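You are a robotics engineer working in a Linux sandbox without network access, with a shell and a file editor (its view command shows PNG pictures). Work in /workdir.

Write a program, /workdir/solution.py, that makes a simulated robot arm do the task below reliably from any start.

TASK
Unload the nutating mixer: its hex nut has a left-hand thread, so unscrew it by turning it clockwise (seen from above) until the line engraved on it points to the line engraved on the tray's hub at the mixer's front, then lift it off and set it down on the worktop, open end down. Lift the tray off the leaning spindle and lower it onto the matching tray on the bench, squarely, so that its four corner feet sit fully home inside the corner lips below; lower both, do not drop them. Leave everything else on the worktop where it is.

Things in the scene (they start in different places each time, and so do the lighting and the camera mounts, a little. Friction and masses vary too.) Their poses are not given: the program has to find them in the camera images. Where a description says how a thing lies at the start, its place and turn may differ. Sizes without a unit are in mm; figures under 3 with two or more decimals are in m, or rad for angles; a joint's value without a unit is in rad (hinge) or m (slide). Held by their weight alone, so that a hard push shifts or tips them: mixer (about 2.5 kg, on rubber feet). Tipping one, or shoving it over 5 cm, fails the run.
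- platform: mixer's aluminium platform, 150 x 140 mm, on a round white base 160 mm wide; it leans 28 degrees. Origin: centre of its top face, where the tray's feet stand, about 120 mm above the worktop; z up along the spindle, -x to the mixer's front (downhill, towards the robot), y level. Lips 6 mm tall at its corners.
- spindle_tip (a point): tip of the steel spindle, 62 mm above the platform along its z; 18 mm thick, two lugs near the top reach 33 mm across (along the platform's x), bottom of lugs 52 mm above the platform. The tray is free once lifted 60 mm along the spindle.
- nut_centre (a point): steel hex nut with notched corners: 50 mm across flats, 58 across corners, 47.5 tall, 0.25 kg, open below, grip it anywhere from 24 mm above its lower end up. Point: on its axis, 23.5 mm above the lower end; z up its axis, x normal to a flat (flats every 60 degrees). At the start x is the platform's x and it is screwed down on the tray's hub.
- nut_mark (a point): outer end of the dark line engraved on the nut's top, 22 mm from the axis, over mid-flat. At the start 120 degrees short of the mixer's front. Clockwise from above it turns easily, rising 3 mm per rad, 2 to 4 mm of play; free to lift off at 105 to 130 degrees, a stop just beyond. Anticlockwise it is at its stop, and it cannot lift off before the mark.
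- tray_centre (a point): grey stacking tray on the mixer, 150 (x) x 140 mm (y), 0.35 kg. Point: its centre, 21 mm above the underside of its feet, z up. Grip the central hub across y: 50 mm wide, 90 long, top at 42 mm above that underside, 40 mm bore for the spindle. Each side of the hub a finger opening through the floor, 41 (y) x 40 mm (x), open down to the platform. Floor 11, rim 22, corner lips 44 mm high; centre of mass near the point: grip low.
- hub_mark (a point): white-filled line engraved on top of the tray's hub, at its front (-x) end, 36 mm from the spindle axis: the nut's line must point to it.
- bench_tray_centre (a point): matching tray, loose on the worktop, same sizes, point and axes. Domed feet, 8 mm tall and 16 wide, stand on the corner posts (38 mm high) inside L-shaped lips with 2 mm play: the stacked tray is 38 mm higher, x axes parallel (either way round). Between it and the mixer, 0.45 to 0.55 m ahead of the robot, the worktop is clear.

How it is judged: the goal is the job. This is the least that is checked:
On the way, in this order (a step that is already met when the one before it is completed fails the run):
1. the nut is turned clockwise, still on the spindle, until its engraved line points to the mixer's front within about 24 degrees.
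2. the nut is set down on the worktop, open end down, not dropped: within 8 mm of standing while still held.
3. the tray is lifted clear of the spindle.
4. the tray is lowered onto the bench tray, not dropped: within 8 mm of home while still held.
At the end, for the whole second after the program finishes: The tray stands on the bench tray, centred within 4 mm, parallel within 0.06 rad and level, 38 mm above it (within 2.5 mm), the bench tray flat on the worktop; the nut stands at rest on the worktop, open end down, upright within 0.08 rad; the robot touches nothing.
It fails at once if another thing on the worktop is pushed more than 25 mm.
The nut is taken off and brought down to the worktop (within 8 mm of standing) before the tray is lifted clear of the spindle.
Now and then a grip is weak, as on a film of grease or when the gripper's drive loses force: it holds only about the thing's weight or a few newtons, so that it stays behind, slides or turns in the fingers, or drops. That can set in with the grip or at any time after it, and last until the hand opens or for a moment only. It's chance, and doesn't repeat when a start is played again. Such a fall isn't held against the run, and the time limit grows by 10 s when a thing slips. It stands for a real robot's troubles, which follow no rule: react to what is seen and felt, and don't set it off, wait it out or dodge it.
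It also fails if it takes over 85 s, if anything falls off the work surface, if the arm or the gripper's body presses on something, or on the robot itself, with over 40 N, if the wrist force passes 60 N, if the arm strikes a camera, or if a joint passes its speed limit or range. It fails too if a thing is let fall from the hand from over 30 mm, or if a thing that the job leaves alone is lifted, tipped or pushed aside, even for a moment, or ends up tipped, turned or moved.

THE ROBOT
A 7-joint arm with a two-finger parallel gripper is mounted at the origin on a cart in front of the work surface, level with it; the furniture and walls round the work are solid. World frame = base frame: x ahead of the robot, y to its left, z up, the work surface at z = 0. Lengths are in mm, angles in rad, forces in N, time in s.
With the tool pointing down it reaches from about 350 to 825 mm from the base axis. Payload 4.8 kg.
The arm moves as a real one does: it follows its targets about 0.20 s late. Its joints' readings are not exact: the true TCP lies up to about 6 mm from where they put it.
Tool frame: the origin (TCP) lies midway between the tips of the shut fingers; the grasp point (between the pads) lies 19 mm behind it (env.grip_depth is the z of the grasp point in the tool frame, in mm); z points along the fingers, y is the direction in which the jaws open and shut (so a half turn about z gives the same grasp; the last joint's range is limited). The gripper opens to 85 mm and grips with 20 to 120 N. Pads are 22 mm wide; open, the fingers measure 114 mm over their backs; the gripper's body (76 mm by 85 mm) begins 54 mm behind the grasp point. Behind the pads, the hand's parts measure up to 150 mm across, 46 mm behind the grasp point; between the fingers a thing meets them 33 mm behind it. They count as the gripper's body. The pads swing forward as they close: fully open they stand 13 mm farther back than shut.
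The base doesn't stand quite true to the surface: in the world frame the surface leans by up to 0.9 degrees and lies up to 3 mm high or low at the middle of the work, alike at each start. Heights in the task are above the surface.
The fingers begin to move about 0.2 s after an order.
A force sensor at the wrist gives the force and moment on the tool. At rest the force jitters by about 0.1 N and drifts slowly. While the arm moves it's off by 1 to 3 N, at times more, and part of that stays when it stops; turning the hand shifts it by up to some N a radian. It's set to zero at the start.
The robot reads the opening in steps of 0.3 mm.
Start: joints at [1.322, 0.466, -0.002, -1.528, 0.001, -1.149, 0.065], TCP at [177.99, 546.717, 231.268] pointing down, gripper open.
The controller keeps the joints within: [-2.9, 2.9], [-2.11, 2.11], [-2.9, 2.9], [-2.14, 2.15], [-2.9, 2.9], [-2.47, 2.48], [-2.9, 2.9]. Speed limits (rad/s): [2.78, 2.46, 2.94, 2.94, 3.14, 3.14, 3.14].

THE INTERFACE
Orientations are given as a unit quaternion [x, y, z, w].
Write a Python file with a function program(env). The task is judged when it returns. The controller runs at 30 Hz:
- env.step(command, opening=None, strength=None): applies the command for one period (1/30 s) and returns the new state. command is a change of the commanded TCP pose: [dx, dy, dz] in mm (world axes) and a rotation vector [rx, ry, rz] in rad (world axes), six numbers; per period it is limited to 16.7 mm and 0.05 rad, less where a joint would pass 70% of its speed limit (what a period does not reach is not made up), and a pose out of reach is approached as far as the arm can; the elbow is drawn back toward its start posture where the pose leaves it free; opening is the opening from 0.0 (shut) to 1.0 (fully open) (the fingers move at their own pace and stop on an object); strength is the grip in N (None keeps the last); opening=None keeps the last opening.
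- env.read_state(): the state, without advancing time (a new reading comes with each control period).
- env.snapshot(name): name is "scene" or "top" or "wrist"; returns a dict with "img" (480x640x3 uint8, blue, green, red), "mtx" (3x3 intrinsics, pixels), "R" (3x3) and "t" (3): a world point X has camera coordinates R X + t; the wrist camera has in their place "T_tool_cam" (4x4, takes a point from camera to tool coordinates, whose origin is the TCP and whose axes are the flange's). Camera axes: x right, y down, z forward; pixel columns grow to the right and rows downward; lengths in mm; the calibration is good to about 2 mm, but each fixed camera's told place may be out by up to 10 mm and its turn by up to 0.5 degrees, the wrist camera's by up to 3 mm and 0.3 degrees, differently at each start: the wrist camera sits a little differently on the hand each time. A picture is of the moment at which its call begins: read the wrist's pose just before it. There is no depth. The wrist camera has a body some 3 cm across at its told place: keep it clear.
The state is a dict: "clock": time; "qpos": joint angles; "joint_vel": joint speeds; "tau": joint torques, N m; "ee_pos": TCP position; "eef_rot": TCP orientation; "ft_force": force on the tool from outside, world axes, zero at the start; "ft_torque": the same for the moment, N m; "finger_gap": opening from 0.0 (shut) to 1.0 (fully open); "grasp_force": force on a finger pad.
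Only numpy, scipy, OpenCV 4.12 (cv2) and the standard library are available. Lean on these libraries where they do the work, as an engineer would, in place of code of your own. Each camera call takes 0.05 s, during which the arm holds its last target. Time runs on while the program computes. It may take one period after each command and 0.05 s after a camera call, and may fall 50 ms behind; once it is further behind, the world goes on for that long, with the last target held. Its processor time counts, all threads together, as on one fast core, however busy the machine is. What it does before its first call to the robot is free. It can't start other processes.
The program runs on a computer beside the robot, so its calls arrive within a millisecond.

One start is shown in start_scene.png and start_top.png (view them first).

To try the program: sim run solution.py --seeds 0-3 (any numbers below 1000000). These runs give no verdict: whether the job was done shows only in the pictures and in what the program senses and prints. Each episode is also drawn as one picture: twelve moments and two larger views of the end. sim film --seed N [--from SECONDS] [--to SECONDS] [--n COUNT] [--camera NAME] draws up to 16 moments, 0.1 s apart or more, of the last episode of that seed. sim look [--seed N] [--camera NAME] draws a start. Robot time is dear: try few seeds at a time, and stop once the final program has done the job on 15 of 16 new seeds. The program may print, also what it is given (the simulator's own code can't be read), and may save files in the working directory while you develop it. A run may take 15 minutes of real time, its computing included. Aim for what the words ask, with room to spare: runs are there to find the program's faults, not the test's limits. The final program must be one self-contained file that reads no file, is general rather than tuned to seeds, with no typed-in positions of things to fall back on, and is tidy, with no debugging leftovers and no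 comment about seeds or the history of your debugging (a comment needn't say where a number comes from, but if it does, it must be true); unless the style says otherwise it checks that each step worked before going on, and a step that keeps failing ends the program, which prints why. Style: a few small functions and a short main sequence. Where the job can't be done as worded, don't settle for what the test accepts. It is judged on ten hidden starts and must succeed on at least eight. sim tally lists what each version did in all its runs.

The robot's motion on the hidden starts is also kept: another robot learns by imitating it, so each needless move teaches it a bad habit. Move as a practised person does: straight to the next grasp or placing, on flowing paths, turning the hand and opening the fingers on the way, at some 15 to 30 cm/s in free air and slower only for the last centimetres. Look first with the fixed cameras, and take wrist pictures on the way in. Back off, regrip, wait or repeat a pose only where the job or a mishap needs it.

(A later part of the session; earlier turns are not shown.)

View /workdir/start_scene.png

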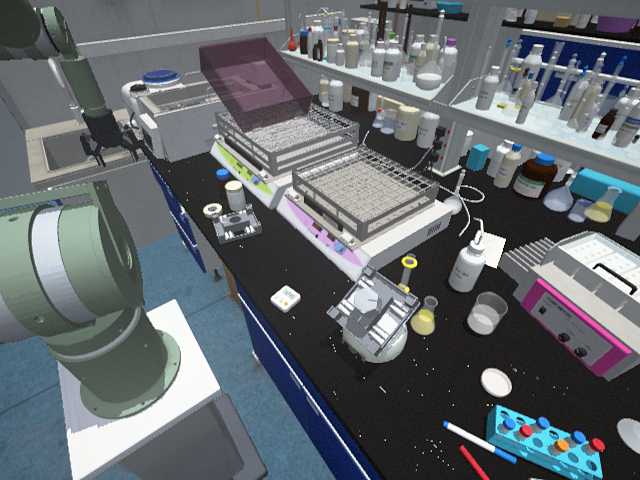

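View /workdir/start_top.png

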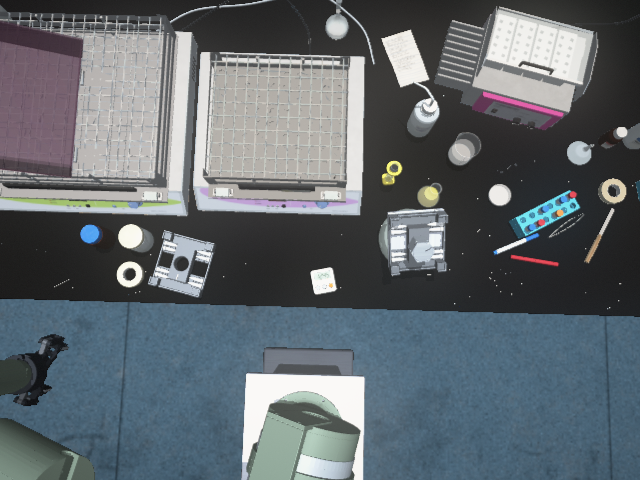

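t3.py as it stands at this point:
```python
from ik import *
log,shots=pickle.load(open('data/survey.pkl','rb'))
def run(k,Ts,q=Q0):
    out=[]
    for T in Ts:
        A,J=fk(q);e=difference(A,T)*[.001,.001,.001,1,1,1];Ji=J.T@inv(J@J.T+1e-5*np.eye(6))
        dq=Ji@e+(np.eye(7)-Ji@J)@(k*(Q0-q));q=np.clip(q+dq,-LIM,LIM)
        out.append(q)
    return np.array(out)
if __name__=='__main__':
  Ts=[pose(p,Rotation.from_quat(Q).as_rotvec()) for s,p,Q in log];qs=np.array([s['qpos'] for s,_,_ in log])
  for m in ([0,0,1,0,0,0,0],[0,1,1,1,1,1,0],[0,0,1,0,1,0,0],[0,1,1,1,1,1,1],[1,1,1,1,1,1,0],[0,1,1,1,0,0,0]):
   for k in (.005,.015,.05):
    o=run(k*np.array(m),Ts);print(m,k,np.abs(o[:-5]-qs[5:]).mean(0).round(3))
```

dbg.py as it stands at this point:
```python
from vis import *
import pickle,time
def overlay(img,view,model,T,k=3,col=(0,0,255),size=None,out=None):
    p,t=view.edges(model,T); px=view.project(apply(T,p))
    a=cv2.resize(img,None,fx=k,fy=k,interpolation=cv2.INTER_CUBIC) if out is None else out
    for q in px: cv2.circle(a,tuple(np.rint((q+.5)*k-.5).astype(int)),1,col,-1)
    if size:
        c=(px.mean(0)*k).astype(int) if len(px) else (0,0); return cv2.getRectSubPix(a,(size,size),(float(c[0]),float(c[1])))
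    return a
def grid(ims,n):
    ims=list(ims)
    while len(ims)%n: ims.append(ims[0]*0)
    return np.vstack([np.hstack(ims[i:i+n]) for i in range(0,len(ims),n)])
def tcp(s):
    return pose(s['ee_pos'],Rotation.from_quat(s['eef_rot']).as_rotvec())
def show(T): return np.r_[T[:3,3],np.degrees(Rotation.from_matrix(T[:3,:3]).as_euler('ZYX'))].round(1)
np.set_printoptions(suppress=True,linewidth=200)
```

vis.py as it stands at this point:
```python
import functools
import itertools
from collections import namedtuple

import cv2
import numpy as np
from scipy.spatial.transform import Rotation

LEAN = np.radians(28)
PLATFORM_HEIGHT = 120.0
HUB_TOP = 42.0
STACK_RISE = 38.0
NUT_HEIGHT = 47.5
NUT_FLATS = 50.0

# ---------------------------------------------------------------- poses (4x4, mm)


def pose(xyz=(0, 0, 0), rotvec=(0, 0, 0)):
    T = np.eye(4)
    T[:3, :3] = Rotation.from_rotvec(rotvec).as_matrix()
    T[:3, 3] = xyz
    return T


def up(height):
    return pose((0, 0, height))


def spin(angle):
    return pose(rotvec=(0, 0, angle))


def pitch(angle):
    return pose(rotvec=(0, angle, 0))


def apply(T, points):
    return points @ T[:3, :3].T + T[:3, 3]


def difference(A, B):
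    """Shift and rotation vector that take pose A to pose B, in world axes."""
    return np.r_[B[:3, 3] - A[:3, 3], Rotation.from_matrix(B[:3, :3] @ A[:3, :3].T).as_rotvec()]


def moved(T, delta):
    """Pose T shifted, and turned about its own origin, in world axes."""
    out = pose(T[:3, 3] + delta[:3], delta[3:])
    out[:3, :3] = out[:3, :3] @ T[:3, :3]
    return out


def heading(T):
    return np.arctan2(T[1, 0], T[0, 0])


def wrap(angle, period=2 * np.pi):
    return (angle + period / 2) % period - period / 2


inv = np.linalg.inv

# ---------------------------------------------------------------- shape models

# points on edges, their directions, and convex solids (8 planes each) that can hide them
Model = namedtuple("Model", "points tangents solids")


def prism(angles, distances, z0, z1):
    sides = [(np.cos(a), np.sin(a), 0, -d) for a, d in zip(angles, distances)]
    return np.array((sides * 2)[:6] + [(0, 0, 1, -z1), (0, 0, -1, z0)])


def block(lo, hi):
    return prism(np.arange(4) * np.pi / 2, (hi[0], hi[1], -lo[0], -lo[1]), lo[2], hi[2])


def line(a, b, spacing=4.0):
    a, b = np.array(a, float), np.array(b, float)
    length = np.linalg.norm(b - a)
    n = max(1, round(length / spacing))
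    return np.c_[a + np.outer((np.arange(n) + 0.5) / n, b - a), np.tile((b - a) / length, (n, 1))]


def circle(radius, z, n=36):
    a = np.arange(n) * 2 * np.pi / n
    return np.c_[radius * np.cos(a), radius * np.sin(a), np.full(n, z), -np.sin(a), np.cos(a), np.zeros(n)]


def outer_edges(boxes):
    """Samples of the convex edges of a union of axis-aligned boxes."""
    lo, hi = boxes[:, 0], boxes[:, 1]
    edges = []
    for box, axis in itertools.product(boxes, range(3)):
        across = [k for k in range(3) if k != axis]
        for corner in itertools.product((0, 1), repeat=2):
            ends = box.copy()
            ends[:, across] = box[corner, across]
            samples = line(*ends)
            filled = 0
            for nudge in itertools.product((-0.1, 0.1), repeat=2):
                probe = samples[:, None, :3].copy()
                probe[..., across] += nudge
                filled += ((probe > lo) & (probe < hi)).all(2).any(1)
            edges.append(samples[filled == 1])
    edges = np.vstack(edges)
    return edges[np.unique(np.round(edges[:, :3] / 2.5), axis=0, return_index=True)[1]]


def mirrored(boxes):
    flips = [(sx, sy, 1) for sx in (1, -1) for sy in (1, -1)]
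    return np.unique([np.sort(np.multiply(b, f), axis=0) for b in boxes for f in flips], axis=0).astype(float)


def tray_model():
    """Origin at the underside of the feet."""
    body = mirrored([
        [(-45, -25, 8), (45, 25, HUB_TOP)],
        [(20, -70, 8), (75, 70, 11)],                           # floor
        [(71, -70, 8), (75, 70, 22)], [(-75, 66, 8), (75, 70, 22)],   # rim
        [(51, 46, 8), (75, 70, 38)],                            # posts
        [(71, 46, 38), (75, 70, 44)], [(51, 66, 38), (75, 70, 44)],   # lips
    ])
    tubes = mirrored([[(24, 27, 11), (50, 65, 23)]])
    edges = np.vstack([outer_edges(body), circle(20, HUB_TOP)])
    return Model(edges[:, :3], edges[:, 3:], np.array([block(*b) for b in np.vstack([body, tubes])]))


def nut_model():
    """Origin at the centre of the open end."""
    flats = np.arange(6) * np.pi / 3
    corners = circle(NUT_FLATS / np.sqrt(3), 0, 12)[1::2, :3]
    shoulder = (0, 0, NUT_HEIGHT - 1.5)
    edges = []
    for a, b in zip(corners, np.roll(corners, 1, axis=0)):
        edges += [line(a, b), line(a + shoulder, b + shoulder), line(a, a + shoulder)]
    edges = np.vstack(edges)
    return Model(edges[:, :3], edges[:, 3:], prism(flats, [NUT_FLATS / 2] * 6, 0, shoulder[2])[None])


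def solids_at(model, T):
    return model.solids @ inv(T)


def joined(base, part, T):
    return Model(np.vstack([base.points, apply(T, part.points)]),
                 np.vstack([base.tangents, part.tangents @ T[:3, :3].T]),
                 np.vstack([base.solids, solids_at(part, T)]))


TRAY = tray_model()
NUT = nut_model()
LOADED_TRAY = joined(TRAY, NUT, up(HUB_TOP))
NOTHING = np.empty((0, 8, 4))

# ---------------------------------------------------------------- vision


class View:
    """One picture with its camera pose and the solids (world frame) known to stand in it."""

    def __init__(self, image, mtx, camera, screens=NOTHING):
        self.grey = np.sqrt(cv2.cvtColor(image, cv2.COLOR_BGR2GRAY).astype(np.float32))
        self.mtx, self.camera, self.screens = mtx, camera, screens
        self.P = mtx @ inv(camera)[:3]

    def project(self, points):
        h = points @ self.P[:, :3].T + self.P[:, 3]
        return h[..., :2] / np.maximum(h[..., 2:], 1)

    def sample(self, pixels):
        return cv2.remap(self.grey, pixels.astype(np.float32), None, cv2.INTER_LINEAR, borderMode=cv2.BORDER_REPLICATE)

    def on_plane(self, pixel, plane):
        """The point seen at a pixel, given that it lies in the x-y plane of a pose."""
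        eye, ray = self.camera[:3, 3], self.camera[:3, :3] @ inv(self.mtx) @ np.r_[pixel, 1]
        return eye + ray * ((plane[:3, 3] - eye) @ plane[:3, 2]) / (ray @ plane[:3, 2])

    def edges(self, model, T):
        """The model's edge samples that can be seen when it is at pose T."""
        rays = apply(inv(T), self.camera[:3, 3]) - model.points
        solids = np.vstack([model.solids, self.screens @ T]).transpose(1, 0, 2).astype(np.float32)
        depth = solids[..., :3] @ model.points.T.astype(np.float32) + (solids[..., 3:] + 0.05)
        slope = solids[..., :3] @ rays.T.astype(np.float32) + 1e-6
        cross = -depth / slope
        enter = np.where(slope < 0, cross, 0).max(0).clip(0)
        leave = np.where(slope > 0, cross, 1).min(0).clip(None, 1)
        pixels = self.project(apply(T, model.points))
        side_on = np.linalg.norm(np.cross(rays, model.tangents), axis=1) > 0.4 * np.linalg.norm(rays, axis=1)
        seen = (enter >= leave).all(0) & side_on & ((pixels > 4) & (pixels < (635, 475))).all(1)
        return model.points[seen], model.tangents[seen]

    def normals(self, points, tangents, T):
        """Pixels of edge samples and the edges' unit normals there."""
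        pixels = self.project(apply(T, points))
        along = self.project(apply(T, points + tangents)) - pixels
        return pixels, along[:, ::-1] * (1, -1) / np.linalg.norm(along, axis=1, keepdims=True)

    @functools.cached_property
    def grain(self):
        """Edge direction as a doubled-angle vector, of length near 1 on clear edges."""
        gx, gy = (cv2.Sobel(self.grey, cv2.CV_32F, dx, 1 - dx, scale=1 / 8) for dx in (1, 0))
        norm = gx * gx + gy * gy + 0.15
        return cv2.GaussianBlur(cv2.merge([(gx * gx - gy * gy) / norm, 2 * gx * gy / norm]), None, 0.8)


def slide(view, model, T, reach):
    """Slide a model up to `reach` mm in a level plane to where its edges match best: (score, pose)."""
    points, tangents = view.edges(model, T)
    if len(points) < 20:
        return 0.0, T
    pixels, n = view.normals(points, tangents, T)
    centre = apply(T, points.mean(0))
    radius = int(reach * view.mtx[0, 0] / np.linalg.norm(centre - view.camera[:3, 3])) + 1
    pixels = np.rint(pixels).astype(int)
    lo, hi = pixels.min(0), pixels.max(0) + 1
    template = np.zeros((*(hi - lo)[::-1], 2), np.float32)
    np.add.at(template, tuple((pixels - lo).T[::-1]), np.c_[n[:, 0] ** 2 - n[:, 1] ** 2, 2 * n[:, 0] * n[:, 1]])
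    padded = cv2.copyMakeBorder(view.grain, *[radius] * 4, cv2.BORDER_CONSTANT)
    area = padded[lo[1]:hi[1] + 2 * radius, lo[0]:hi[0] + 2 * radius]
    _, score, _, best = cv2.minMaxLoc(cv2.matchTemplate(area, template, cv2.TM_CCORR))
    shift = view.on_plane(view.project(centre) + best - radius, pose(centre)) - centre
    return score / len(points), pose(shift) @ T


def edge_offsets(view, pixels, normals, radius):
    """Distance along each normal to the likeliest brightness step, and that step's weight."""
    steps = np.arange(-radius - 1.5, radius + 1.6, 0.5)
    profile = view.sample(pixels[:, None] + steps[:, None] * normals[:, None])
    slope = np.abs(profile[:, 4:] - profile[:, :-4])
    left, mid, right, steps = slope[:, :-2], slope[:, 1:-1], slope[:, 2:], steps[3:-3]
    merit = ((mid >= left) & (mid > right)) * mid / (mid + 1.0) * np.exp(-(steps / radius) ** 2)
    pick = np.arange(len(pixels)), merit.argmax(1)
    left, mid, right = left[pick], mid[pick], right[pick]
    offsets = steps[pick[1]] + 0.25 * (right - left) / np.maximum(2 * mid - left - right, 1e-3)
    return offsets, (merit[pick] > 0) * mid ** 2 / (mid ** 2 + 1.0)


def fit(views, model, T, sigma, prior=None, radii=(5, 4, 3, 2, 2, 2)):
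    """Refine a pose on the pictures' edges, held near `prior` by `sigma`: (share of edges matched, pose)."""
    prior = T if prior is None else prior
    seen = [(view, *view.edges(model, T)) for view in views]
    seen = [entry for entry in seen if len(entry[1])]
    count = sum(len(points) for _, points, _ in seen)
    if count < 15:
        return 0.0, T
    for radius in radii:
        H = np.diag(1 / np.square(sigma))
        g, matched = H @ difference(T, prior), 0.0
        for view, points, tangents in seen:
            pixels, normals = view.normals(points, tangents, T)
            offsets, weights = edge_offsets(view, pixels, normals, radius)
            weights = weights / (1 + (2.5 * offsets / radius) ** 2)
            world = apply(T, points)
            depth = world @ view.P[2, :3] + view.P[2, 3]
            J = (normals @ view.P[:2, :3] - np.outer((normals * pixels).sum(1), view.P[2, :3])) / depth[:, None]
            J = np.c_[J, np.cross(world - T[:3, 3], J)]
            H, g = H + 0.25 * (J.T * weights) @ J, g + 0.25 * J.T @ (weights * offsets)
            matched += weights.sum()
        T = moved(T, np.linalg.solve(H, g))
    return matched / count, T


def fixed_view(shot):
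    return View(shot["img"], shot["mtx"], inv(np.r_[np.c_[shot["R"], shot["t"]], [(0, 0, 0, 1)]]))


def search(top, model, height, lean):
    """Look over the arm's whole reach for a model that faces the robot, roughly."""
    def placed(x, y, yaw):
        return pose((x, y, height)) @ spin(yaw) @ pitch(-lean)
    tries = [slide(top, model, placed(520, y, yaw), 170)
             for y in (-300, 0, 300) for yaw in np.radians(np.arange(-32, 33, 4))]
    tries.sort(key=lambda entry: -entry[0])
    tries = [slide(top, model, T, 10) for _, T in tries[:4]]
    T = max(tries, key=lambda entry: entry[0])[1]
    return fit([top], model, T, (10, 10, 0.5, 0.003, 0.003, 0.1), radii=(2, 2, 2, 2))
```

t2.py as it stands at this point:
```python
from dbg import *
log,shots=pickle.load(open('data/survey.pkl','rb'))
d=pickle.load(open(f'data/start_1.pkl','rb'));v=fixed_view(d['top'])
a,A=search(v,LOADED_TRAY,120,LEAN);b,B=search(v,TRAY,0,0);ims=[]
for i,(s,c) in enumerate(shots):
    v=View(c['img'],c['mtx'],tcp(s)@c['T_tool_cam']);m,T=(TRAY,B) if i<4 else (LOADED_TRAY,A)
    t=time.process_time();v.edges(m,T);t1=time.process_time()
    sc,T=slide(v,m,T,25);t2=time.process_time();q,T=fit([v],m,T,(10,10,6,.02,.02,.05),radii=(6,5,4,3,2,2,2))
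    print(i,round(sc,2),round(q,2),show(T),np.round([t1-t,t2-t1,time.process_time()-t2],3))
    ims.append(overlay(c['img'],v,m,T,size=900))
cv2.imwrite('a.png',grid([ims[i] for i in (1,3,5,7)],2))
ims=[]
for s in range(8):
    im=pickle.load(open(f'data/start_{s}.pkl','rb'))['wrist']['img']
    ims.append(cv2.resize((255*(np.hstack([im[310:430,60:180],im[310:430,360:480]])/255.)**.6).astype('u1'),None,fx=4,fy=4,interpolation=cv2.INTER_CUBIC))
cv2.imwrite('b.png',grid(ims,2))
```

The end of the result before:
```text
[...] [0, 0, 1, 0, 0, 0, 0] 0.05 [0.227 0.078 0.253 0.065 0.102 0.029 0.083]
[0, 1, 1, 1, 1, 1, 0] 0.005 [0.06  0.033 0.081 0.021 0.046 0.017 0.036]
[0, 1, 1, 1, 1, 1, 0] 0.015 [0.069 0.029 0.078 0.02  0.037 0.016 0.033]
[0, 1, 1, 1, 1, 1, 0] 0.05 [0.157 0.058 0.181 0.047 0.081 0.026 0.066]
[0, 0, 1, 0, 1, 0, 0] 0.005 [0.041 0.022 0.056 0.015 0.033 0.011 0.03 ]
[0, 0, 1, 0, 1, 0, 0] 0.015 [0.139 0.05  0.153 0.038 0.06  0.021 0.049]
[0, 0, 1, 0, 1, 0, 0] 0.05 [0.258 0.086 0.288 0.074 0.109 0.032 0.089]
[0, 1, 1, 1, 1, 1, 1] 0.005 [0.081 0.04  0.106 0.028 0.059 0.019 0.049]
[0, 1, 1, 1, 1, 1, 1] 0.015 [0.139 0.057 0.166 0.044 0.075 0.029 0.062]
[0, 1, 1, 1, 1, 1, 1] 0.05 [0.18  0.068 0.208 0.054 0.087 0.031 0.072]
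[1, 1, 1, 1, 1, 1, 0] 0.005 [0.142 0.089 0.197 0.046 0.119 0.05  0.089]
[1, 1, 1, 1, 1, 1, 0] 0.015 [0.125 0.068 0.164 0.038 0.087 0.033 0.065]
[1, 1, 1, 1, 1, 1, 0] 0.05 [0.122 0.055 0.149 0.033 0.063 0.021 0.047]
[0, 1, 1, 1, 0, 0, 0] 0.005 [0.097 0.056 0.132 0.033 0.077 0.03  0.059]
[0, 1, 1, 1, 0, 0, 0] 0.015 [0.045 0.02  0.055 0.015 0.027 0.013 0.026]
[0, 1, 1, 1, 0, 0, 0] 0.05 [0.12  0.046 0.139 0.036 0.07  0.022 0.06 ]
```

```bash
cd /workdir; cat > t4.py <<'E'
from t3 import *
D=pose(rotvec=(np.pi,0,0));k=.012*np.array([0,1,1,1,0,0,0])
def seg(A,B,n):
    d=difference(A,B);return [moved(A,d*u) for u in np.arange(1,n+1)/n]
for x,y,yaw in[(433,-203,-7.6),(424,225,-4),(461,185,-15),(506,124,-16),(510,-196,-8),(421,334,9),(460,-338,-11),(484,-164,16),(460,160,20),(450,-180,-20),(600,-188,13),(555,-351,20),(530,300,-20)]:
  M=pose((x,y,120))@spin(np.radians(yaw))@pitch(-LEAN);print(x,y,yaw)
  for a0,tilt in((30,0),(90,0),(30,15),(90,15)):
    G=lambda h,a:M@up(h)@spin(np.radians(a))@pitch(np.radians(tilt))@D
    P=[fk(Q0)[0],G(150,a0),G(55,a0),G(61,a0-120),G(110,a0-120),G(110,0),G(10,0)];Ts=sum([seg(a,b,n) for a,b,n in zip(P,P[1:],(90,40,70,30,60,40))],[])
    o=run(k,Ts);e=np.array([np.linalg.norm(difference(fk(q)[0],T)[:3]) for q,T in zip(o,Ts)])
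    print('   ',a0,tilt,'err',e[90:200].max().round(),e[290:].max().round(),'q4',o[90:200,3].min().round(2),o[290:,3].min().round(2),'q7',o[:,6].min().round(1),o[:,6].max().round(1),'q6',o[:,5].max().round(2), 'q3',abs(o[:,2]).max().round(1))
E
OMP_NUM_THREADS=1 python3 t4.py
```

```text
433 -203 -7.6
    30 0 err 162.0 150.0 q4 -2.14 -2.14 q7 0.0 2.6 q6 -0.44 q3 1.6
    90 0 err 152.0 159.0 q4 -2.14 -2.14 q7 -0.9 1.5 q6 -0.48 q3 1.6
    30 15 err 0.0 0.0 q4 -2.07 -2.05 q7 -0.9 0.2 q6 -0.51 q3 1.0
    90 15 err 191.0 0.0 q4 -2.14 -2.11 q7 -0.5 1.2 q6 -0.7 q3 1.6
424 225 -4
    30 0 err 65.0 39.0 q4 -2.14 -2.14 q7 0.1 2.2 q6 -0.18 q3 1.1
    90 0 err 73.0 8.0 q4 -2.14 -2.14 q7 -0.2 1.2 q6 -0.2 q3 1.1
    30 15 err 60.0 0.0 q4 -2.14 -2.01 q7 0.1 1.8 q6 -0.16 q3 1.1
    90 15 err 0.0 0.0 q4 -2.14 -2.06 q7 -0.0 1.3 q6 -0.51 q3 0.5
461 185 -15
    30 0 err 31.0 23.0 q4 -2.14 -2.14 q7 0.1 2.5 q6 -0.23 q3 1.0
    90 0 err 39.0 0.0 q4 -2.14 -2.13 q7 -0.0 1.5 q6 -0.24 q3 1.0
    30 15 err 27.0 0.0 q4 -2.14 -1.97 q7 0.1 2.0 q6 -0.16 q3 1.1
    90 15 err 0.0 0.0 q4 -2.04 -2.0 q7 0.0 1.4 q6 -0.53 q3 0.5
506 124 -16
    30 0 err 21.0 12.0 q4 -2.14 -2.14 q7 0.1 2.3 q6 -0.17 q3 1.0
    90 0 err 30.0 0.0 q4 -2.14 -2.1 q7 -0.2 1.2 q6 -0.2 q3 1.0
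    30 15 err 3.0 0.0 q4 -2.14 -1.94 q7 0.1 1.8 q6 -0.19 q3 0.9
    90 15 err 0.0 0.0 q4 -2.05 -1.96 q7 -0.1 1.1 q6 -0.54 q3 0.5
510 -196 -8
    30 0 err 0.0 0.0 q4 -2.04 -2.08 q7 -1.4 0.6 q6 -0.29 q3 1.2
    90 0 err 0.0 0.0 q4 -2.05 -2.03 q7 -2.5 0.1 q6 -0.34 q3 1.1
    30 15 err 0.0 0.0 q4 -1.93 -1.91 q7 -0.7 0.4 q6 -0.55 q3 0.7
    90 15 err 41.0 0.0 q4 -2.14 -1.88 q7 -1.3 0.1 q6 -0.1 q3 0.9
421 334 9
    30 0 err 14.0 3.0 q4 -2.14 -2.14 q7 0.1 2.3 q6 -0.18 q3 0.9
    90 0 err 25.0 0.0 q4 -2.14 -2.09 q7 -0.2 1.3 q6 -0.2 q3 0.9
    30 15 err 0.0 0.0 q4 -2.12 -1.91 q7 0.1 1.8 q6 -0.19 q3 0.8
    90 15 err 0.0 0.0 q4 -2.04 -1.93 q7 -0.1 1.1 q6 -0.55 q3 0.4
460 -338 -11
    30 0 err 0.0 0.0 q4 -2.1 -2.09 q7 -0.1 2.3 q6 -0.7 q3 1.7
    90 0 err 0.0 0.0 q4 -2.1 -2.09 q7 -1.1 1.3 q6 -0.78 q3 1.6
    30 15 err 0.0 0.0 q4 -1.84 -1.81 q7 -1.2 0.2 q6 -0.6 q3 0.9
    90 15 err 52.0 0.0 q4 -2.14 -1.86 q7 -0.6 1.0 q6 -0.75 q3 1.6
484 -164 16
    30 0 err 34.0 29.0 q4 -2.14 -2.14 q7 -0.6 1.9 q6 -0.48 q3 1.8
    90 0 err 29.0 34.0 q4 -2.14 -2.14 q7 -1.5 0.9 q6 -0.52 q3 1.7
    30 15 err 0.0 0.0 q4 -1.97 -1.93 q7 -1.4 0.1 q6 -0.58 q3 0.8
    90 15 err 147.0 0.0 q4 -2.14 -1.99 q7 -1.1 0.8 q6 -0.54 q3 1.6
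460 160 20
    30 0 err 113.0 42.0 q4 -2.14 -2.14 q7 -0.8 0.9 q6 -0.16 q3 1.2
    90 0 err 112.0 18.0 q4 -2.14 -2.14 q7 -1.8 0.1 q6 -0.2 q3 1.2
    30 15 err 0.0 0.0 q4 -2.14 -2.08 q7 -0.2 0.7 q6 -0.49 q3 0.5
    90 15 err 127.0 0.0 q4 -2.14 -2.03 q7 -0.7 0.1 q6 -0.18 q3 0.8
450 -180 -20
    30 0 err 165.0 153.0 q4 -2.14 -2.14 q7 0.1 2.9 q6 -0.51 q3 1.6
    90 0 err 164.0 156.0 q4 -2.14 -2.14 q7 -0.5 2.0 q6 -0.56 q3 1.6
    30 15 err 0.0 0.0 q4 -2.11 -2.07 q7 -0.3 0.6 q6 -0.5 q3 0.8
    90 15 err 111.0 0.0 q4 -2.14 -2.02 q7 -0.8 0.1 q6 -0.17 q3 1.0
600 -188 13
    30 0 err 0.0 0.0 q4 -1.77 -1.82 q7 -1.8 0.3 q6 -0.53 q3 0.6
    90 0 err 0.0 0.0 q4 -1.79 -1.78 q7 -2.8 0.1 q6 -0.57 q3 0.6
    30 15 err 0.0 0.0 q4 -1.72 -1.67 q7 -1.2 0.2 q6 -0.65 q3 0.5
    90 15 err 0.0 0.0 q4 -2.01 -1.62 q7 -2.2 0.1 q6 -0.21 q3 0.6
555 -351 20
    30 0 err 0.0 0.0 q4 -1.51 -1.6 q7 -2.2 0.1 q6 -0.75 q3 0.9
    90 0 err 0.0 0.0 q4 -1.72 -1.61 q7 -2.9 0.0 q6 -0.7 q3 0.9
    30 15 err 0.0 0.0 q4 -1.56 -1.5 q7 -1.8 0.1 q6 -0.8 q3 0.7
    90 15 err 0.0 0.0 q4 -1.94 -1.5 q7 -2.9 0.1 q6 -0.39 q3 0.9
530 300 -20
    30 0 err 0.0 0.0 q4 -1.82 -1.87 q7 0.1 2.8 q6 -0.53 q3 0.8
    90 0 err 0.0 0.0 q4 -1.87 -1.84 q7 -0.0 1.8 q6 -0.51 q3 0.7
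    30 15 err 0.0 0.0 q4 -1.87 -1.68 q7 0.1 2.4 q6 -0.3 q3 0.9
    90 15 err 0.0 0.0 q4 -1.73 -1.69 q7 0.0 1.5 q6 -0.65 q3 0.4
```

```bash
cd /workdir; python3 - <<'E'
s=open('vis.py').read()
a=s.index('def edge_offsets');b=s.index('def fixed_view')
s=s[:a]+'''class Edges:
    """Brightness steps across a model's edges in a view, and how a change of pose shifts those edges."""

    def __init__(self, view, points, tangents, T, radius):
        pixels, normals = view.normals(points, tangents, T)
        steps = np.arange(-radius - 1, radius + 1.1, 0.5)
        profile = view.sample(pixels[:, None] + steps[:, None] * normals[:, None])
        self.radius, self.steps, self.slope = radius, steps[2:-2], np.abs(profile[:, 4:] - profile[:, :-4])
        world = apply(T, points)
        depth = world @ view.P[2, :3] + view.P[2, 3]
        J = (normals @ view.P[:2, :3] - np.outer((normals * pixels).sum(1), view.P[2, :3])) / depth[:, None]
        self.jacobian = np.c_[J, np.cross(world - T[:3, 3], J)]

    def scores(self, deltas):
        """Mean edge strength that each change of pose would bring under the model."""
        strength = self.slope / (self.slope + 1.5)
        columns = 2 * (self.jacobian.astype(np.float32) @ deltas.T.astype(np.float32) + self.radius)
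        rows = np.broadcast_to(np.arange(len(columns), dtype=np.float32)[:, None], columns.shape)
        return cv2.remap(strength, columns, rows, cv2.INTER_NEAREST).mean(0)

    def nearest(self):
        """Offset in pixels to each sample's likeliest step, and a weight for it."""
        left, mid, right, steps = self.slope[:, :-2], self.slope[:, 1:-1], self.slope[:, 2:], self.steps[1:-1]
        merit = ((mid >= left) & (mid > right)) * mid / (mid + 1.0) * np.exp(-(steps / self.radius) ** 2)
        pick = np.arange(len(mid)), merit.argmax(1)
        left, mid, right = left[pick], mid[pick], right[pick]
        offsets = steps[pick[1]] + 0.25 * (right - left) / np.maximum(2 * mid - left - right, 1e-3)
        return offsets, (merit[pick] > 0) * mid ** 2 / (mid ** 2 + 1.0) / (1 + offsets ** 2)


def fit(view, model, T, sigma, prior=None):
    """Refine a pose on a picture's edges, held near `prior` by `sigma`: (share of edges matched, pose)."""
    prior = T if prior is None else prior
    points, tangents = view.edges(model, T)
    if len(points) < 20:
        return 0.0, T
    stiffness = 1 / np.square(sigma)
    sight = apply(T, points.mean(0)) - view.camera[:3, 3]
    pixel = np.linalg.norm(sight) / view.mtx[0, 0]
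    axes = np.zeros((4, 6))
    axes[:2, :3], axes[2, :3], axes[3, 3:] = view.camera[:3, :2].T * pixel, sight * 0.008, T[:3, 2] * 0.012
    deltas = TRIALS @ axes
    penalty = 0.002 * np.square(deltas - difference(T, prior)) @ stiffness
    T = moved(T, deltas[np.argmax(Edges(view, points[::2], tangents[::2], T, 14).scores(deltas) - penalty)])
    for _ in range(5):
        edges = Edges(view, points, tangents, T, 3)
        offsets, weights = edges.nearest()
        weighted = edges.jacobian.T * weights / 2
        T = moved(T, np.linalg.solve(np.diag(stiffness) + weighted @ edges.jacobian,
                                     stiffness * difference(T, prior) + weighted @ offsets))
    return weights.mean(), T


'''+s[b:]
s=s.replace("return fit([top], model, T, (10, 10, 0.5, 0.003, 0.003, 0.1), radii=(2, 2, 2, 2))","return fit(top, model, T, (10, 10, 0.5, 0.003, 0.003, 0.1))")
s=s.replace("NOTHING = np.empty((0, 8, 4))","NOTHING = np.empty((0, 8, 4))\nTRIALS = np.array(list(itertools.product(range(-6, 7), range(-6, 7), range(-4, 5), range(-1, 2))))")
s=s.replace("(51, 46, 8)","(52.5, 47.5, 8)").replace("(71, 46, 38)","(71, 47.5, 38)").replace("(51, 66, 38)","(52.5, 66, 38)")
open('vis.py','w').write(s)
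E
cat > t2.py <<'E'
from dbg import *
log,shots=pickle.load(open('data/survey.pkl','rb'))
d=pickle.load(open(f'data/start_1.pkl','rb'));v=fixed_view(d['top'])
a,A=search(v,LOADED_TRAY,120,LEAN);b,B=search(v,TRAY,0,0);ims=[];rows=[]
for i,(s,c) in enumerate(shots):
    v=View(c['img'],c['mtx'],tcp(s)@c['T_tool_cam']);m,T=(TRAY,B) if i<4 else (LOADED_TRAY,A)
    t=time.process_time();v.edges(m,T);t1=time.process_time()
    sc,T=slide(v,m,T,25);t2=time.process_time();q,T=fit(v,m,T,(10,10,6,.02,.02,.05))
    print(i,round(sc,2),round(q,2),show(T),np.round([t1-t,t2-t1,time.process_time()-t2],3))
    ims.append(overlay(c['img'],v,m,T,size=900))
cv2.imwrite('a.png',grid([ims[i] for i in (1,2,5,6)],2))
c=pickle.load(open('data/start_1.pkl','rb'))['wrist'];v=View(c['img'],c['mtx'],c['T_tool_cam'])
X=pose((11,0,0))@pitch(np.pi/2)
for px in [(1235,51),(1290,51),(1318,52),(1013,309),(1090,303)]: print(v.on_plane(((px[0]-960)/4+60-.4,px[1]/4+310-.4),X))
for px in [(1563,51),(1587,51),(1643,53),(1678,305),(1754,305)]: print(v.on_plane(((px[0]-1440)/4+360-.4,px[1]/4+310-.4),X))
X=pose((-11,0,0))@pitch(np.pi/2)
print(v.on_plane(((1347-960)/4+60-.4,250/4+310-.4),X),v.on_plane(((1552-1440)/4+360-.4,250/4+310-.4),X))
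E
OMP_NUM_THREADS=1 python3 t2.py
```

View /workdir/a.png

```text
0 0.43 0.73 [450.1 274.5  -6.3  -3.5   1.1  -0. ] [0.004 0.036 0.044]
1 0.41 0.66 [452.  276.3  -6.5  -3.5   1.1  -0.1] [0.007 0.028 0.055]
2 0.36 0.67 [454.  274.3  -6.6  -3.5   0.8  -0.2] [0.007 0.024 0.039]
3 0.32 0.59 [457.  278.7  -5.   -3.6   0.8   0.3] [0.006 0.03  0.056]
4 0.31 0.63 [ 487.9 -179.5  112.1   15.4  -27.3    0.4] [0.006 0.019 0.049]
5 0.32 0.66 [ 486.5 -175.8  111.9   15.3  -27.2    0.5] [0.003 0.035 0.051]
6 0.36 0.62 [ 487.2 -174.   112.5   15.4  -27.3    0.3] [0.004 0.036 0.066]
7 0.37 0.56 [ 490.6 -173.   114.5   15.5  -27.4    0.2] [0.005 0.043 0.054]
8 0.4 0.6 [ 492.4 -173.7  115.1   15.3  -27.4    0.3] [0.004 0.035 0.041]
[ 11.         -49.92312079 -20.12291047]
[ 11.         -45.28633759 -20.11068887]
[ 11.         -42.86166421 -20.26911846]
[ 11.         -50.04715476 -53.00407819]
[ 11.         -45.34193897 -52.40029007]
[ 11.          38.54666761 -19.88972238]
[ 11.          40.57561437 -19.8843745 ]
[ 11.          45.23695208 -20.20181577]
[ 11.         40.3641354 -52.4173944]
[ 11.          45.34516859 -52.40684334]
[-11.         -44.24085785 -17.28760638] [-11.          39.37280314 -17.10285646]
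```

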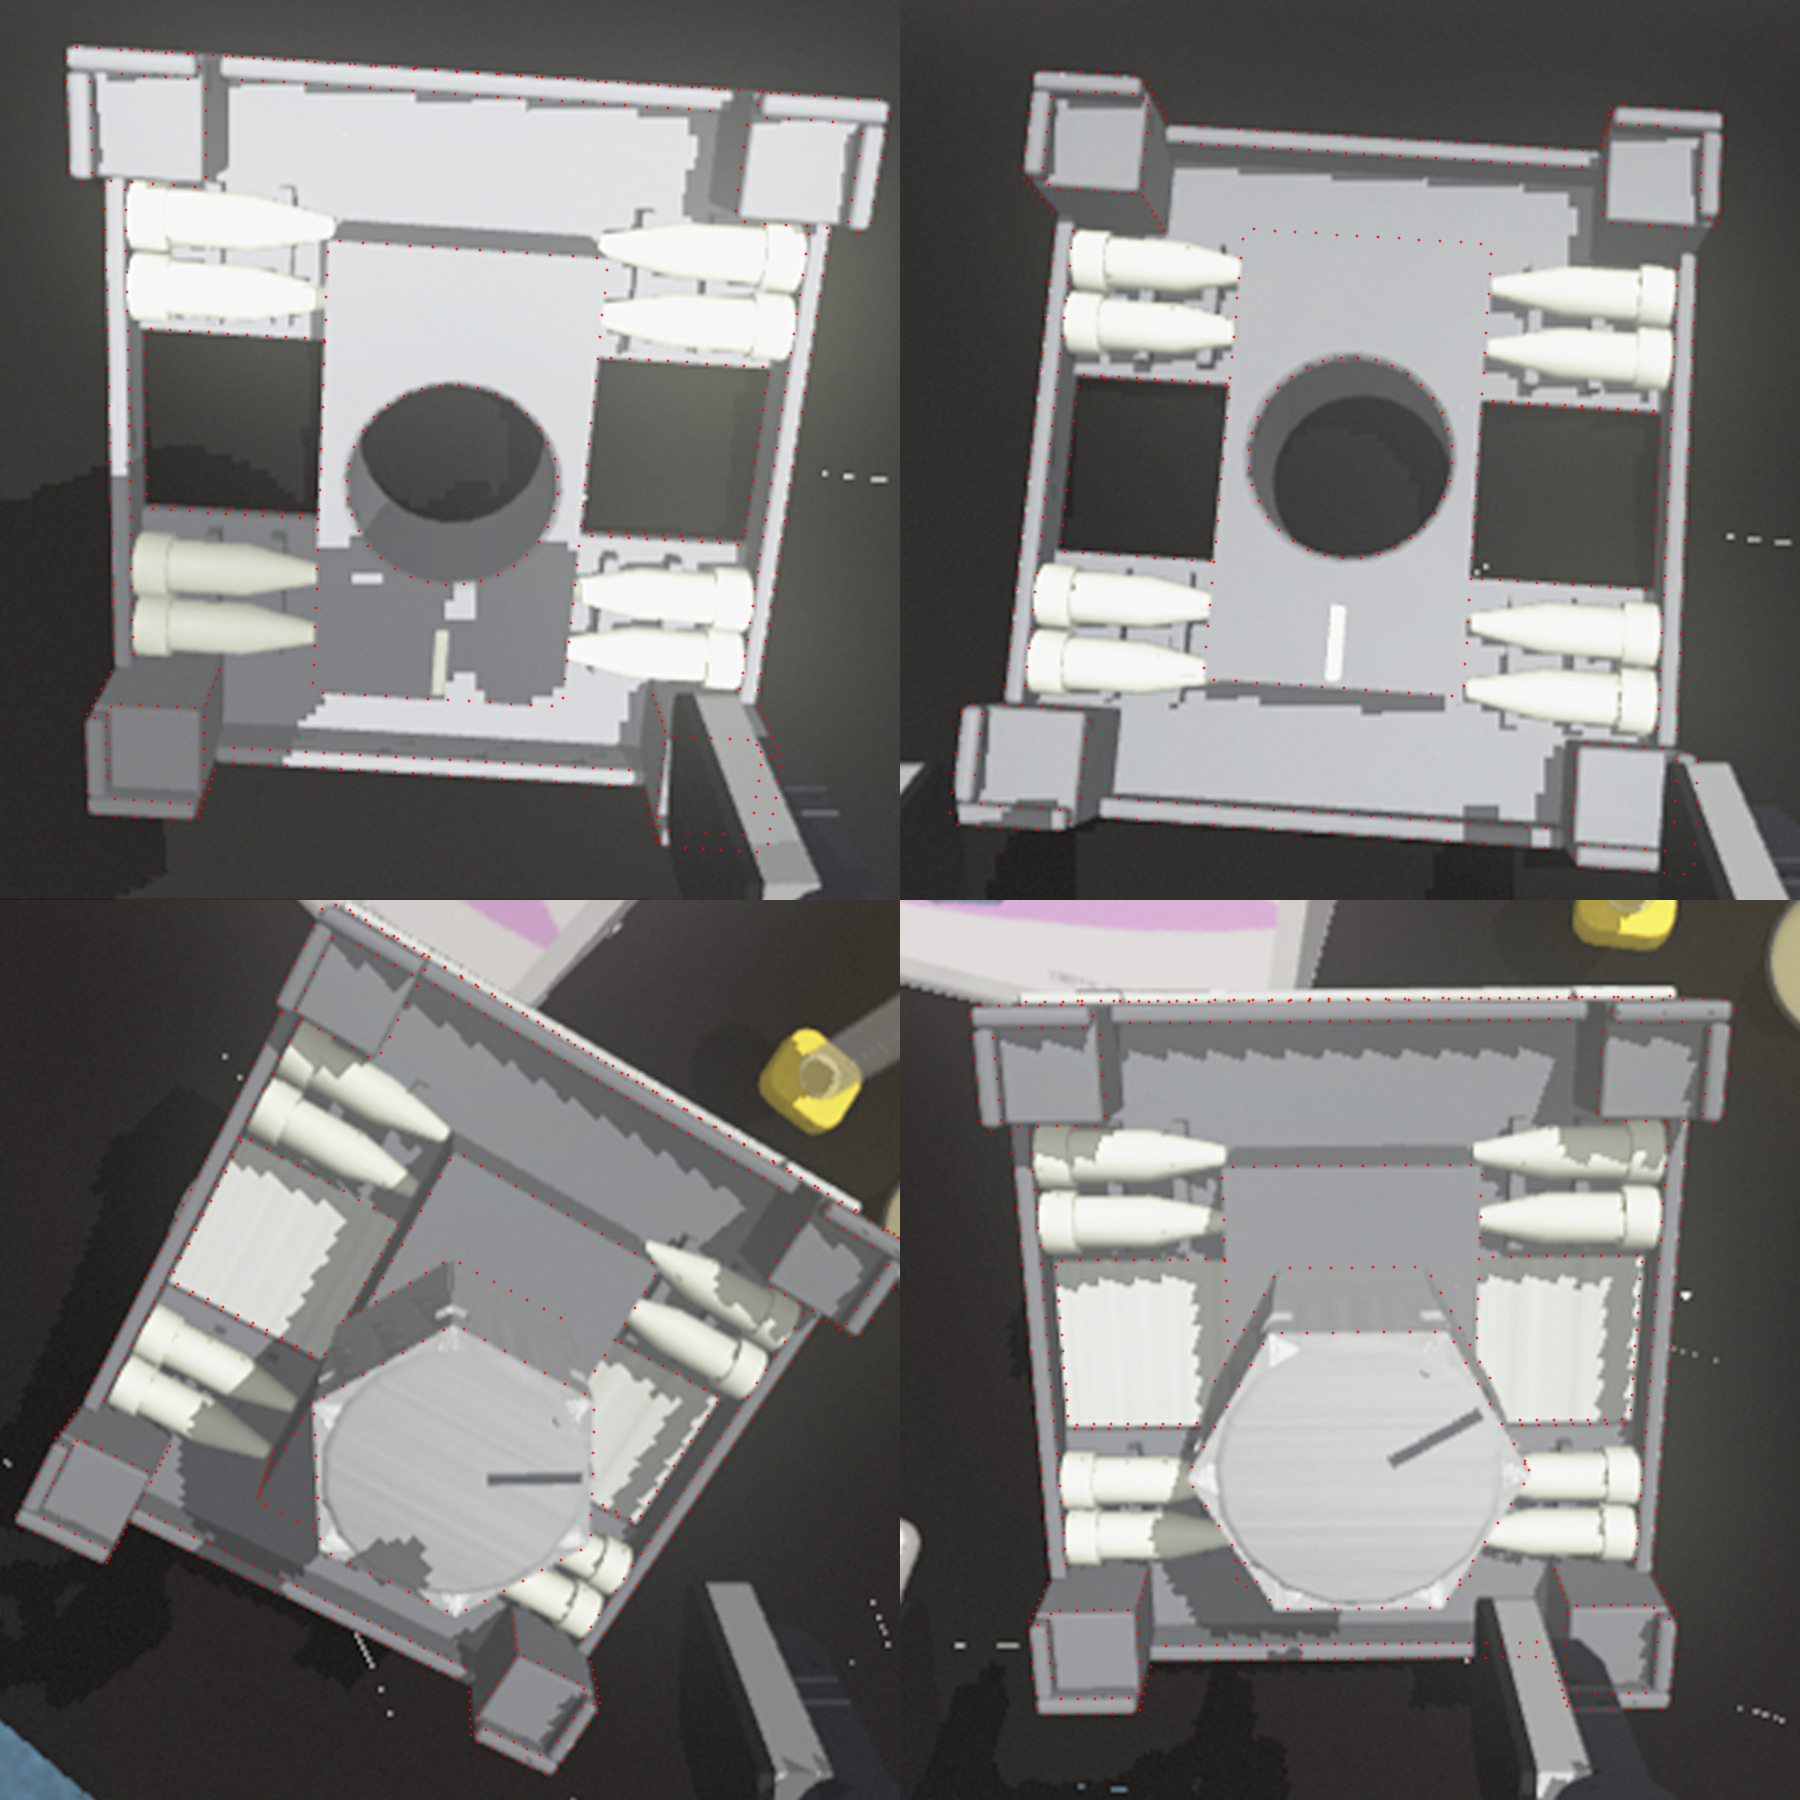

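```bash
cd /workdir; cat > t5.py <<'E'
from dbg import *
from scipy.optimize import minimize
def pads(y0,y1,y2,tip,rear,xf):
    e=[]
    for s in (1,-1):
        e+=[line((11,s*y1,tip-1),(11,s*y1,rear+1),2),line((11,s*y2,tip-12),(11,s*y2,rear+1),2),line((11,s*(y0+.5),tip),(11,s*(y2-.5),tip),1),
            line((8,s*y0,tip),(-8,s*y0,tip),2),line((xf,s*y0,tip-3),(xf,s*y0,tip-22),2)]
    e=np.vstack(e);return Model(e[:,:3],e[:,3:],NOTHING)
p=[42.5,44.8,49.7,-13.3,-48,-11];m=pads(*p);ims=[];Ts=[];vs=[]
for s in range(16):
    c=pickle.load(open(f'data/start_{s}.pkl','rb'))['wrist'];v=View(c['img'],c['mtx'],c['T_tool_cam'])
    _,T=slide(v,m,np.eye(4),6);q,T=fit(v,m,T,(3,3,3,.003,.003,.003),np.eye(4));print(s,round(q,2),show(T));Ts.append(T[:3,3]);vs.append((v,T))
    ims.append(overlay(c['img'],v,m,T)[930:1290,180:1440])
print(np.mean(Ts,0),np.std(Ts,0))
R=np.array([Edges(v,m.points,m.tangents,T,3).nearest()[0] for v,T in vs]);print(np.median(R,0).round(1))
cv2.imwrite('a.png',grid(ims[:3],1))
log,shots=pickle.load(open('data/survey.pkl','rb'));C=vs[1][1]
A=pose((488,-175,113))@spin(.27)@pitch(-LEAN);B=pose((453,276,-6))@spin(-.06)
for i,(s,c) in enumerate(shots):
    v=View(c['img'],c['mtx'],tcp(s)@inv(C)@c['T_tool_cam']);m,T=(TRAY,B) if i<4 else (LOADED_TRAY,A)
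    sc,T=slide(v,m,T,25);q,T=fit(v,m,T,(10,10,6,.02,.02,.05));print(i,round(q,2),show(T))
E
OMP_NUM_THREADS=1 python3 t5.py
```

View /workdir/a.png

```text
0 0.65 [-3.3 -0.  -0.5  0.  -0.  -0. ]
1 0.62 [-3.  -3.  -0.5  0.  -0.  -0.1]
2 0.64 [-4.  -0.8 -1.   0.  -0.  -0. ]
3 0.65 [-1.5 -0.9 -0.8  0.1 -0.  -0.1]
4 0.65 [-1.4 -1.   2.4  0.  -0.  -0. ]
5 0.66 [ 0.3 -0.4  0.9  0.  -0.  -0.1]
6 0.64 [-1.8 -0.  -1.8  0.1 -0.  -0.1]
7 0.65 [-1.9 -1.8 -0.2  0.1 -0.  -0.1]
8 0.67 [-2.4 -2.2 -1.1  0.1 -0.  -0.1]
9 0.67 [-1.8  0.1 -1.   0.  -0.  -0. ]
10 0.64 [-3.6 -2.9  1.7  0.  -0.  -0.1]
11 0.63 [-4.1 -0.4 -0.2  0.  -0.  -0. ]
12 0.65 [-0.7 -1.2 -1.6  0.1 -0.  -0.1]
13 0.65 [-1.8  0.5 -1.   0.1 -0.  -0.1]
14 0.65 [-3.1 -0.3 -0.2  0.1 -0.  -0.1]
15 0.66 [-1.1 -3.7 -1.5  0.1 -0.  -0.1]
[-2.20624692 -1.11875665 -0.38942768] [1.19386122 1.20135263 1.1181481 ]
[-0.7 -0.6 -0.6 -0.5 -0.6 -0.6 -0.5 -0.6 -0.5 -0.5 -0.5 -0.5 -0.4 -0.5 -0.4 -0.5  0.3  0.4  0.4  0.4  0.3  0.3  0.3  0.4  0.4  0.5  0.4 -1.1 -1.1 -0.8 -0.7 -0.7 -0.6 -0.1 -0.4 -0.3 -0.  -0.4 -0.1
  0.   0.4  1.5  1.7  1.9  1.7  1.6  1.8  2.   1.8  1.8  0.4  0.2  0.2  0.3  0.3  0.2  0.3  0.3  0.3  0.3  0.4  0.3  0.4  0.4  0.4  0.4 -0.5 -0.4 -0.4 -0.5 -0.4 -0.4 -0.4 -0.4 -0.4 -0.4 -0.4  0.9
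  0.9 -0.1  0.2  0.6  0.6  0.5  0.9  0.9  0.7  0.9  0.7  0.9  0.6 -1.5 -1.5 -1.3 -1.6 -1.5 -1.3 -1.6 -1.6 -1.5]
0 0.73 [454.2 274.4  -6.8  -3.5   1.2   0. ]
1 0.66 [455.1 273.5  -7.   -3.4   1.1  -0. ]
2 0.67 [457.  271.5  -5.8  -3.4   0.9  -0.1]
3 0.59 [455.2 275.2  -6.5  -3.6   0.8   0.3]
4 0.63 [ 489.7 -175.9  112.9   15.5  -27.2    0.4]
5 0.66 [ 490.4 -175.7  113.3   15.4  -27.2    0.5]
6 0.62 [ 490.8 -176.   113.5   15.4  -27.3    0.4]
7 0.56 [ 491.1 -177.1  113.6   15.5  -27.5    0.2]
8 0.6 [ 490.9 -177.6  113.7   15.4  -27.5    0.1]
```

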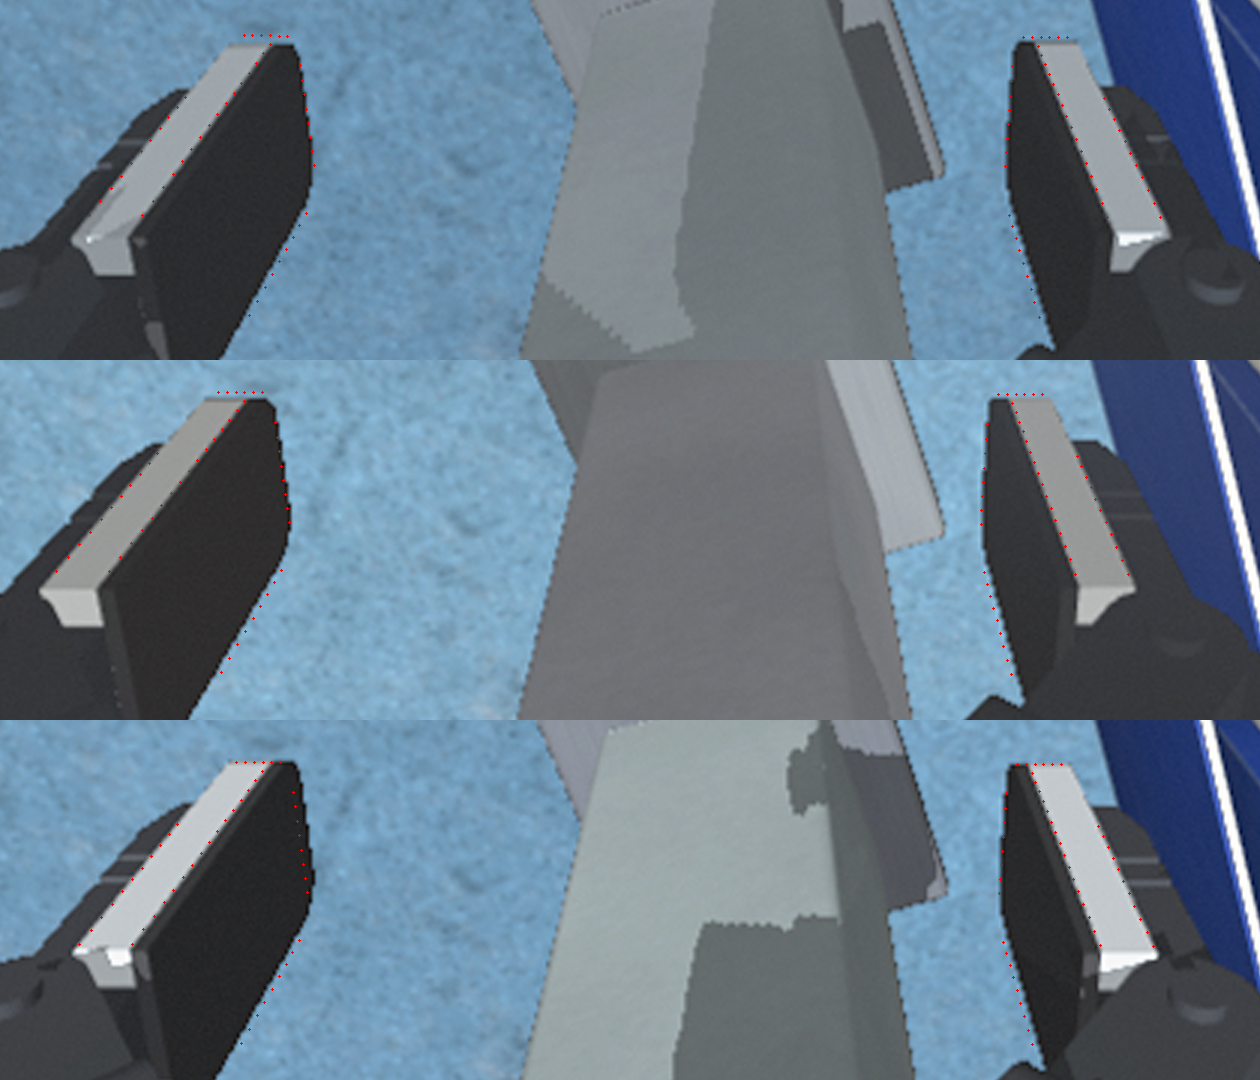

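```bash
cd /workdir; cat > t5.py <<'E'
from dbg import *
from scipy.optimize import least_squares
def pads(y0,y1,y2,tip2,w,rear=-48,tip=-13.3):
    e=[]
    for s in (1,-1):
        e+=[line((w,s*y1,-16),(w,s*y1,-46),2),line((w,s*y2,-26),(w,s*y2,-46),2),line((w,s*43,tip2),(w,s*49,tip2),1),
            line((8,s*y0,tip),(-8,s*y0,tip),2),line((-w,s*y0,-17),(-w,s*y0,-35),2)]
    e=np.vstack(e);return Model(e[:,:3],e[:,3:],NOTHING)
p=np.array([42.5,44.7,49.8,-14,10.5]);vs=[]
for s in range(16):
    c=pickle.load(open(f'data/start_{s}.pkl','rb'))['wrist'];vs.append(View(c['img'],c['mtx'],c['T_tool_cam']))
for it in range(4):
    m=pads(*p);obs=[];Ts=[];qs=[]
    for v in vs:
        _,T=slide(v,m,np.eye(4),7);q,T=fit(v,m,T,(3,3,3,.003,.003,.003),np.eye(4));Ts.append(T);qs.append(q)
        px,n=v.normals(m.points,m.tangents,T);o,w=Edges(v,m.points,m.tangents,T,3).nearest();obs.append((px+o[:,None]*n,n,w))
    def f(x):
        mm=pads(*x[:5]);return np.r_[np.concatenate([((v.project(apply(T,mm.points)+d)-px)*n).sum(1)*np.sqrt(w) for v,T,(px,n,w),d in zip(vs,Ts,obs,x[5:].reshape(-1,3))]),(x[0]-42.5)*100]
    r=least_squares(f,np.r_[p,np.zeros(48)]);p=r.x[:5];print(p.round(2),np.mean(qs),np.min(qs),np.mean([T[:3,3] for T in Ts],0),np.std([T[:3,3] for T in Ts],0),r.fun.std())
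log,shots=pickle.load(open('data/survey.pkl','rb'));C=Ts[1]
A=pose((488,-175,113))@spin(.27)@pitch(-LEAN);B=pose((453,276,-6))@spin(-.06)
for i,(s,c) in enumerate(shots):
    v=View(c['img'],c['mtx'],tcp(s)@inv(C)@c['T_tool_cam']);m,T=(TRAY,B) if i<4 else (LOADED_TRAY,A)
    sc,T=slide(v,m,T,25);q,T=fit(v,m,T,(10,10,6,.02,.02,.05));print(i,round(q,2),show(T))
E
OMP_NUM_THREADS=1 python3 t5.py
```

```text
[ 42.5   44.11  49.23 -16.19  10.81] 0.809577780861299 0.7952253079118782 [-1.71024178 -1.090086   -0.08826679] [1.21364913 1.21397647 1.16483995] 0.21078819446193275
[ 42.5   43.98  49.1  -16.81  10.89] 0.8816902610658929 0.8527308698091964 [-1.12009703 -1.00866856  0.22026981] [1.20857476 1.21539347 1.19085093] 0.20015951279498945
[ 42.5   43.95  49.06 -16.94  10.91] 0.8848092925884606 0.853866386487869 [-1.00094376 -0.99842843  0.3520447 ] [1.20669896 1.21488908 1.20659825] 0.2095749458841759
[ 42.5   43.94  49.05 -16.97  10.91] 0.8812234717721613 0.852295104282964 [-0.9680429  -0.99585749  0.37251888] [1.20691034 1.21459178 1.20927815] 0.21729110850847128
0 0.73 [453.3 273.3  -6.1  -3.5   1.1  -0.1]
1 0.66 [453.7 273.4  -6.3  -3.5   1.1  -0.1]
2 0.67 [455.5 271.3  -5.7  -3.5   0.9  -0.2]
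3 0.59 [454.8 276.   -5.4  -3.6   0.9   0.2]
4 0.63 [ 489.9 -177.2  113.6   15.4  -27.3    0.4]
5 0.66 [ 489.3 -176.8  113.6   15.3  -27.2    0.4]
6 0.62 [ 489.3 -176.6  113.5   15.4  -27.3    0.3]
7 0.56 [ 489.8 -176.3  113.9   15.4  -27.4    0.2]
8 0.6 [ 490.2 -176.   113.8   15.3  -27.4    0.3]
```

```bash
cd /workdir; cat > t6.py <<'E'
from dbg import *
from scipy.optimize import nnls
log,shots=pickle.load(open('data/survey.pkl','rb'))
c=np.array([q for s,q,Q in log]);e=np.array([s['ee_pos'] for s,q,Q in log]);dc=np.diff(c,axis=0);de=np.diff(e,axis=0);N=14
A=np.stack([dc[N-k:len(dc)-k].ravel() for k in range(N)],1);w,_=nnls(A,de[N:].ravel());print(w.round(2),w.sum(),(w*np.arange(N)).sum())
R=Rotation.from_quat([Q for s,q,Q in log]);E=Rotation.from_quat([s['eef_rot'] for s,q,Q in log]);dc=(R[1:]*R[:-1].inv()).as_rotvec();de=(E[1:]*E[:-1].inv()).as_rotvec()
A=np.stack([dc[N-k:len(dc)-k].ravel() for k in range(N)],1);w,_=nnls(A,de[N:].ravel());print(w.round(2),w.sum(),(w*np.arange(N)).sum())
F=np.array([s['ft_force'] for s,q,Q in log]);print(F[::20].round(1).T);print(np.array([s['ft_torque'] for s,q,Q in log])[::20].round(2).T)
print([round(s['finger_gap'],2) for s,q,Q in log[-50:]])
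E
python3 t6.py
```

```text
[0.01 0.   0.   0.   0.   0.09 0.61 0.29 0.   0.   0.   0.   0.   0.  ] 0.991538074918459 6.113078983273564
[0.   0.   0.19 0.12 0.17 0.12 0.05 0.1  0.1  0.06 0.   0.   0.   0.08] 0.9999072429602609 5.496107239806901
[[-0.1  0.   0.8  0.3  0.   0.2  0.3 -0.2 -1.  -1.  -0.8 -1.5 -1.3 -1.4 -0.2 -0.2 -0.1 -0.5 -0.3  0.4 -0.8 -0.6  0.  -0.6 -0.7 -1.  -1.3 -1.5]
 [-0.   0.3  0.8  0.2 -0.4  0.7  0.4  0.3  0.5  0.7  1.2  0.6  1.5 -0.5  0.7  0.1  1.1  0.1  1.2  0.5 -0.3 -0.4 -0.9  0.3  0.2  0.5  0.6  0.7]
 [ 0.2 -1.4  1.5  0.2  1.5  0.3 -0.1  0.1  0.6  0.  -0.5 -0.1 -1.  -1.3  0.6  0.8  0.9 -0.5  0.4  1.6 -0.3  0.1  0.5 -0.9 -0.3 -0.1 -0.3 -0.4]]
[[ 0.    0.01  0.   -0.02 -0.01  0.01  0.01 -0.01  0.01 -0.07 -0.2  -0.21 -0.16 -0.09 -0.01  0.03  0.05 -0.04 -0.07 -0.08 -0.08 -0.08 -0.08 -0.08 -0.08 -0.07 -0.09 -0.08]
 [-0.01  0.02 -0.01 -0.03  0.   -0.01  0.06  0.27  0.22  0.05 -0.06 -0.07 -0.08 -0.08 -0.01  0.01  0.12  0.28  0.29  0.29  0.31  0.31  0.31  0.31  0.32  0.32  0.29  0.33]
 [-0.    0.    0.01  0.01  0.   -0.   -0.    0.    0.01 -0.01 -0.02 -0.01 -0.01  0.    0.01 -0.    0.01 -0.    0.01 -0.    0.01  0.   -0.01  0.    0.   -0.01 -0.02 -0.02]]
[0.6, 0.6, 0.6, 0.6, 0.6, 0.6, 0.6, 0.6, 0.6, 0.6, 0.6, 0.6, 0.6, 0.6, 0.6, 0.6, 0.6, 0.6, 0.6, 0.6, 0.6, 0.6, 0.56, 0.5, 0.44, 0.39, 0.33, 0.27, 0.21, 0.15, 0.09, 0.04, 0.0, 0.0, 0.0, 0.0, 0.0, 0.0, 0.0, 0.0, 0.0, 0.0, 0.0, 0.0, 0.0, 0.0, 0.0, 0.0, 0.0, 0.0]
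```

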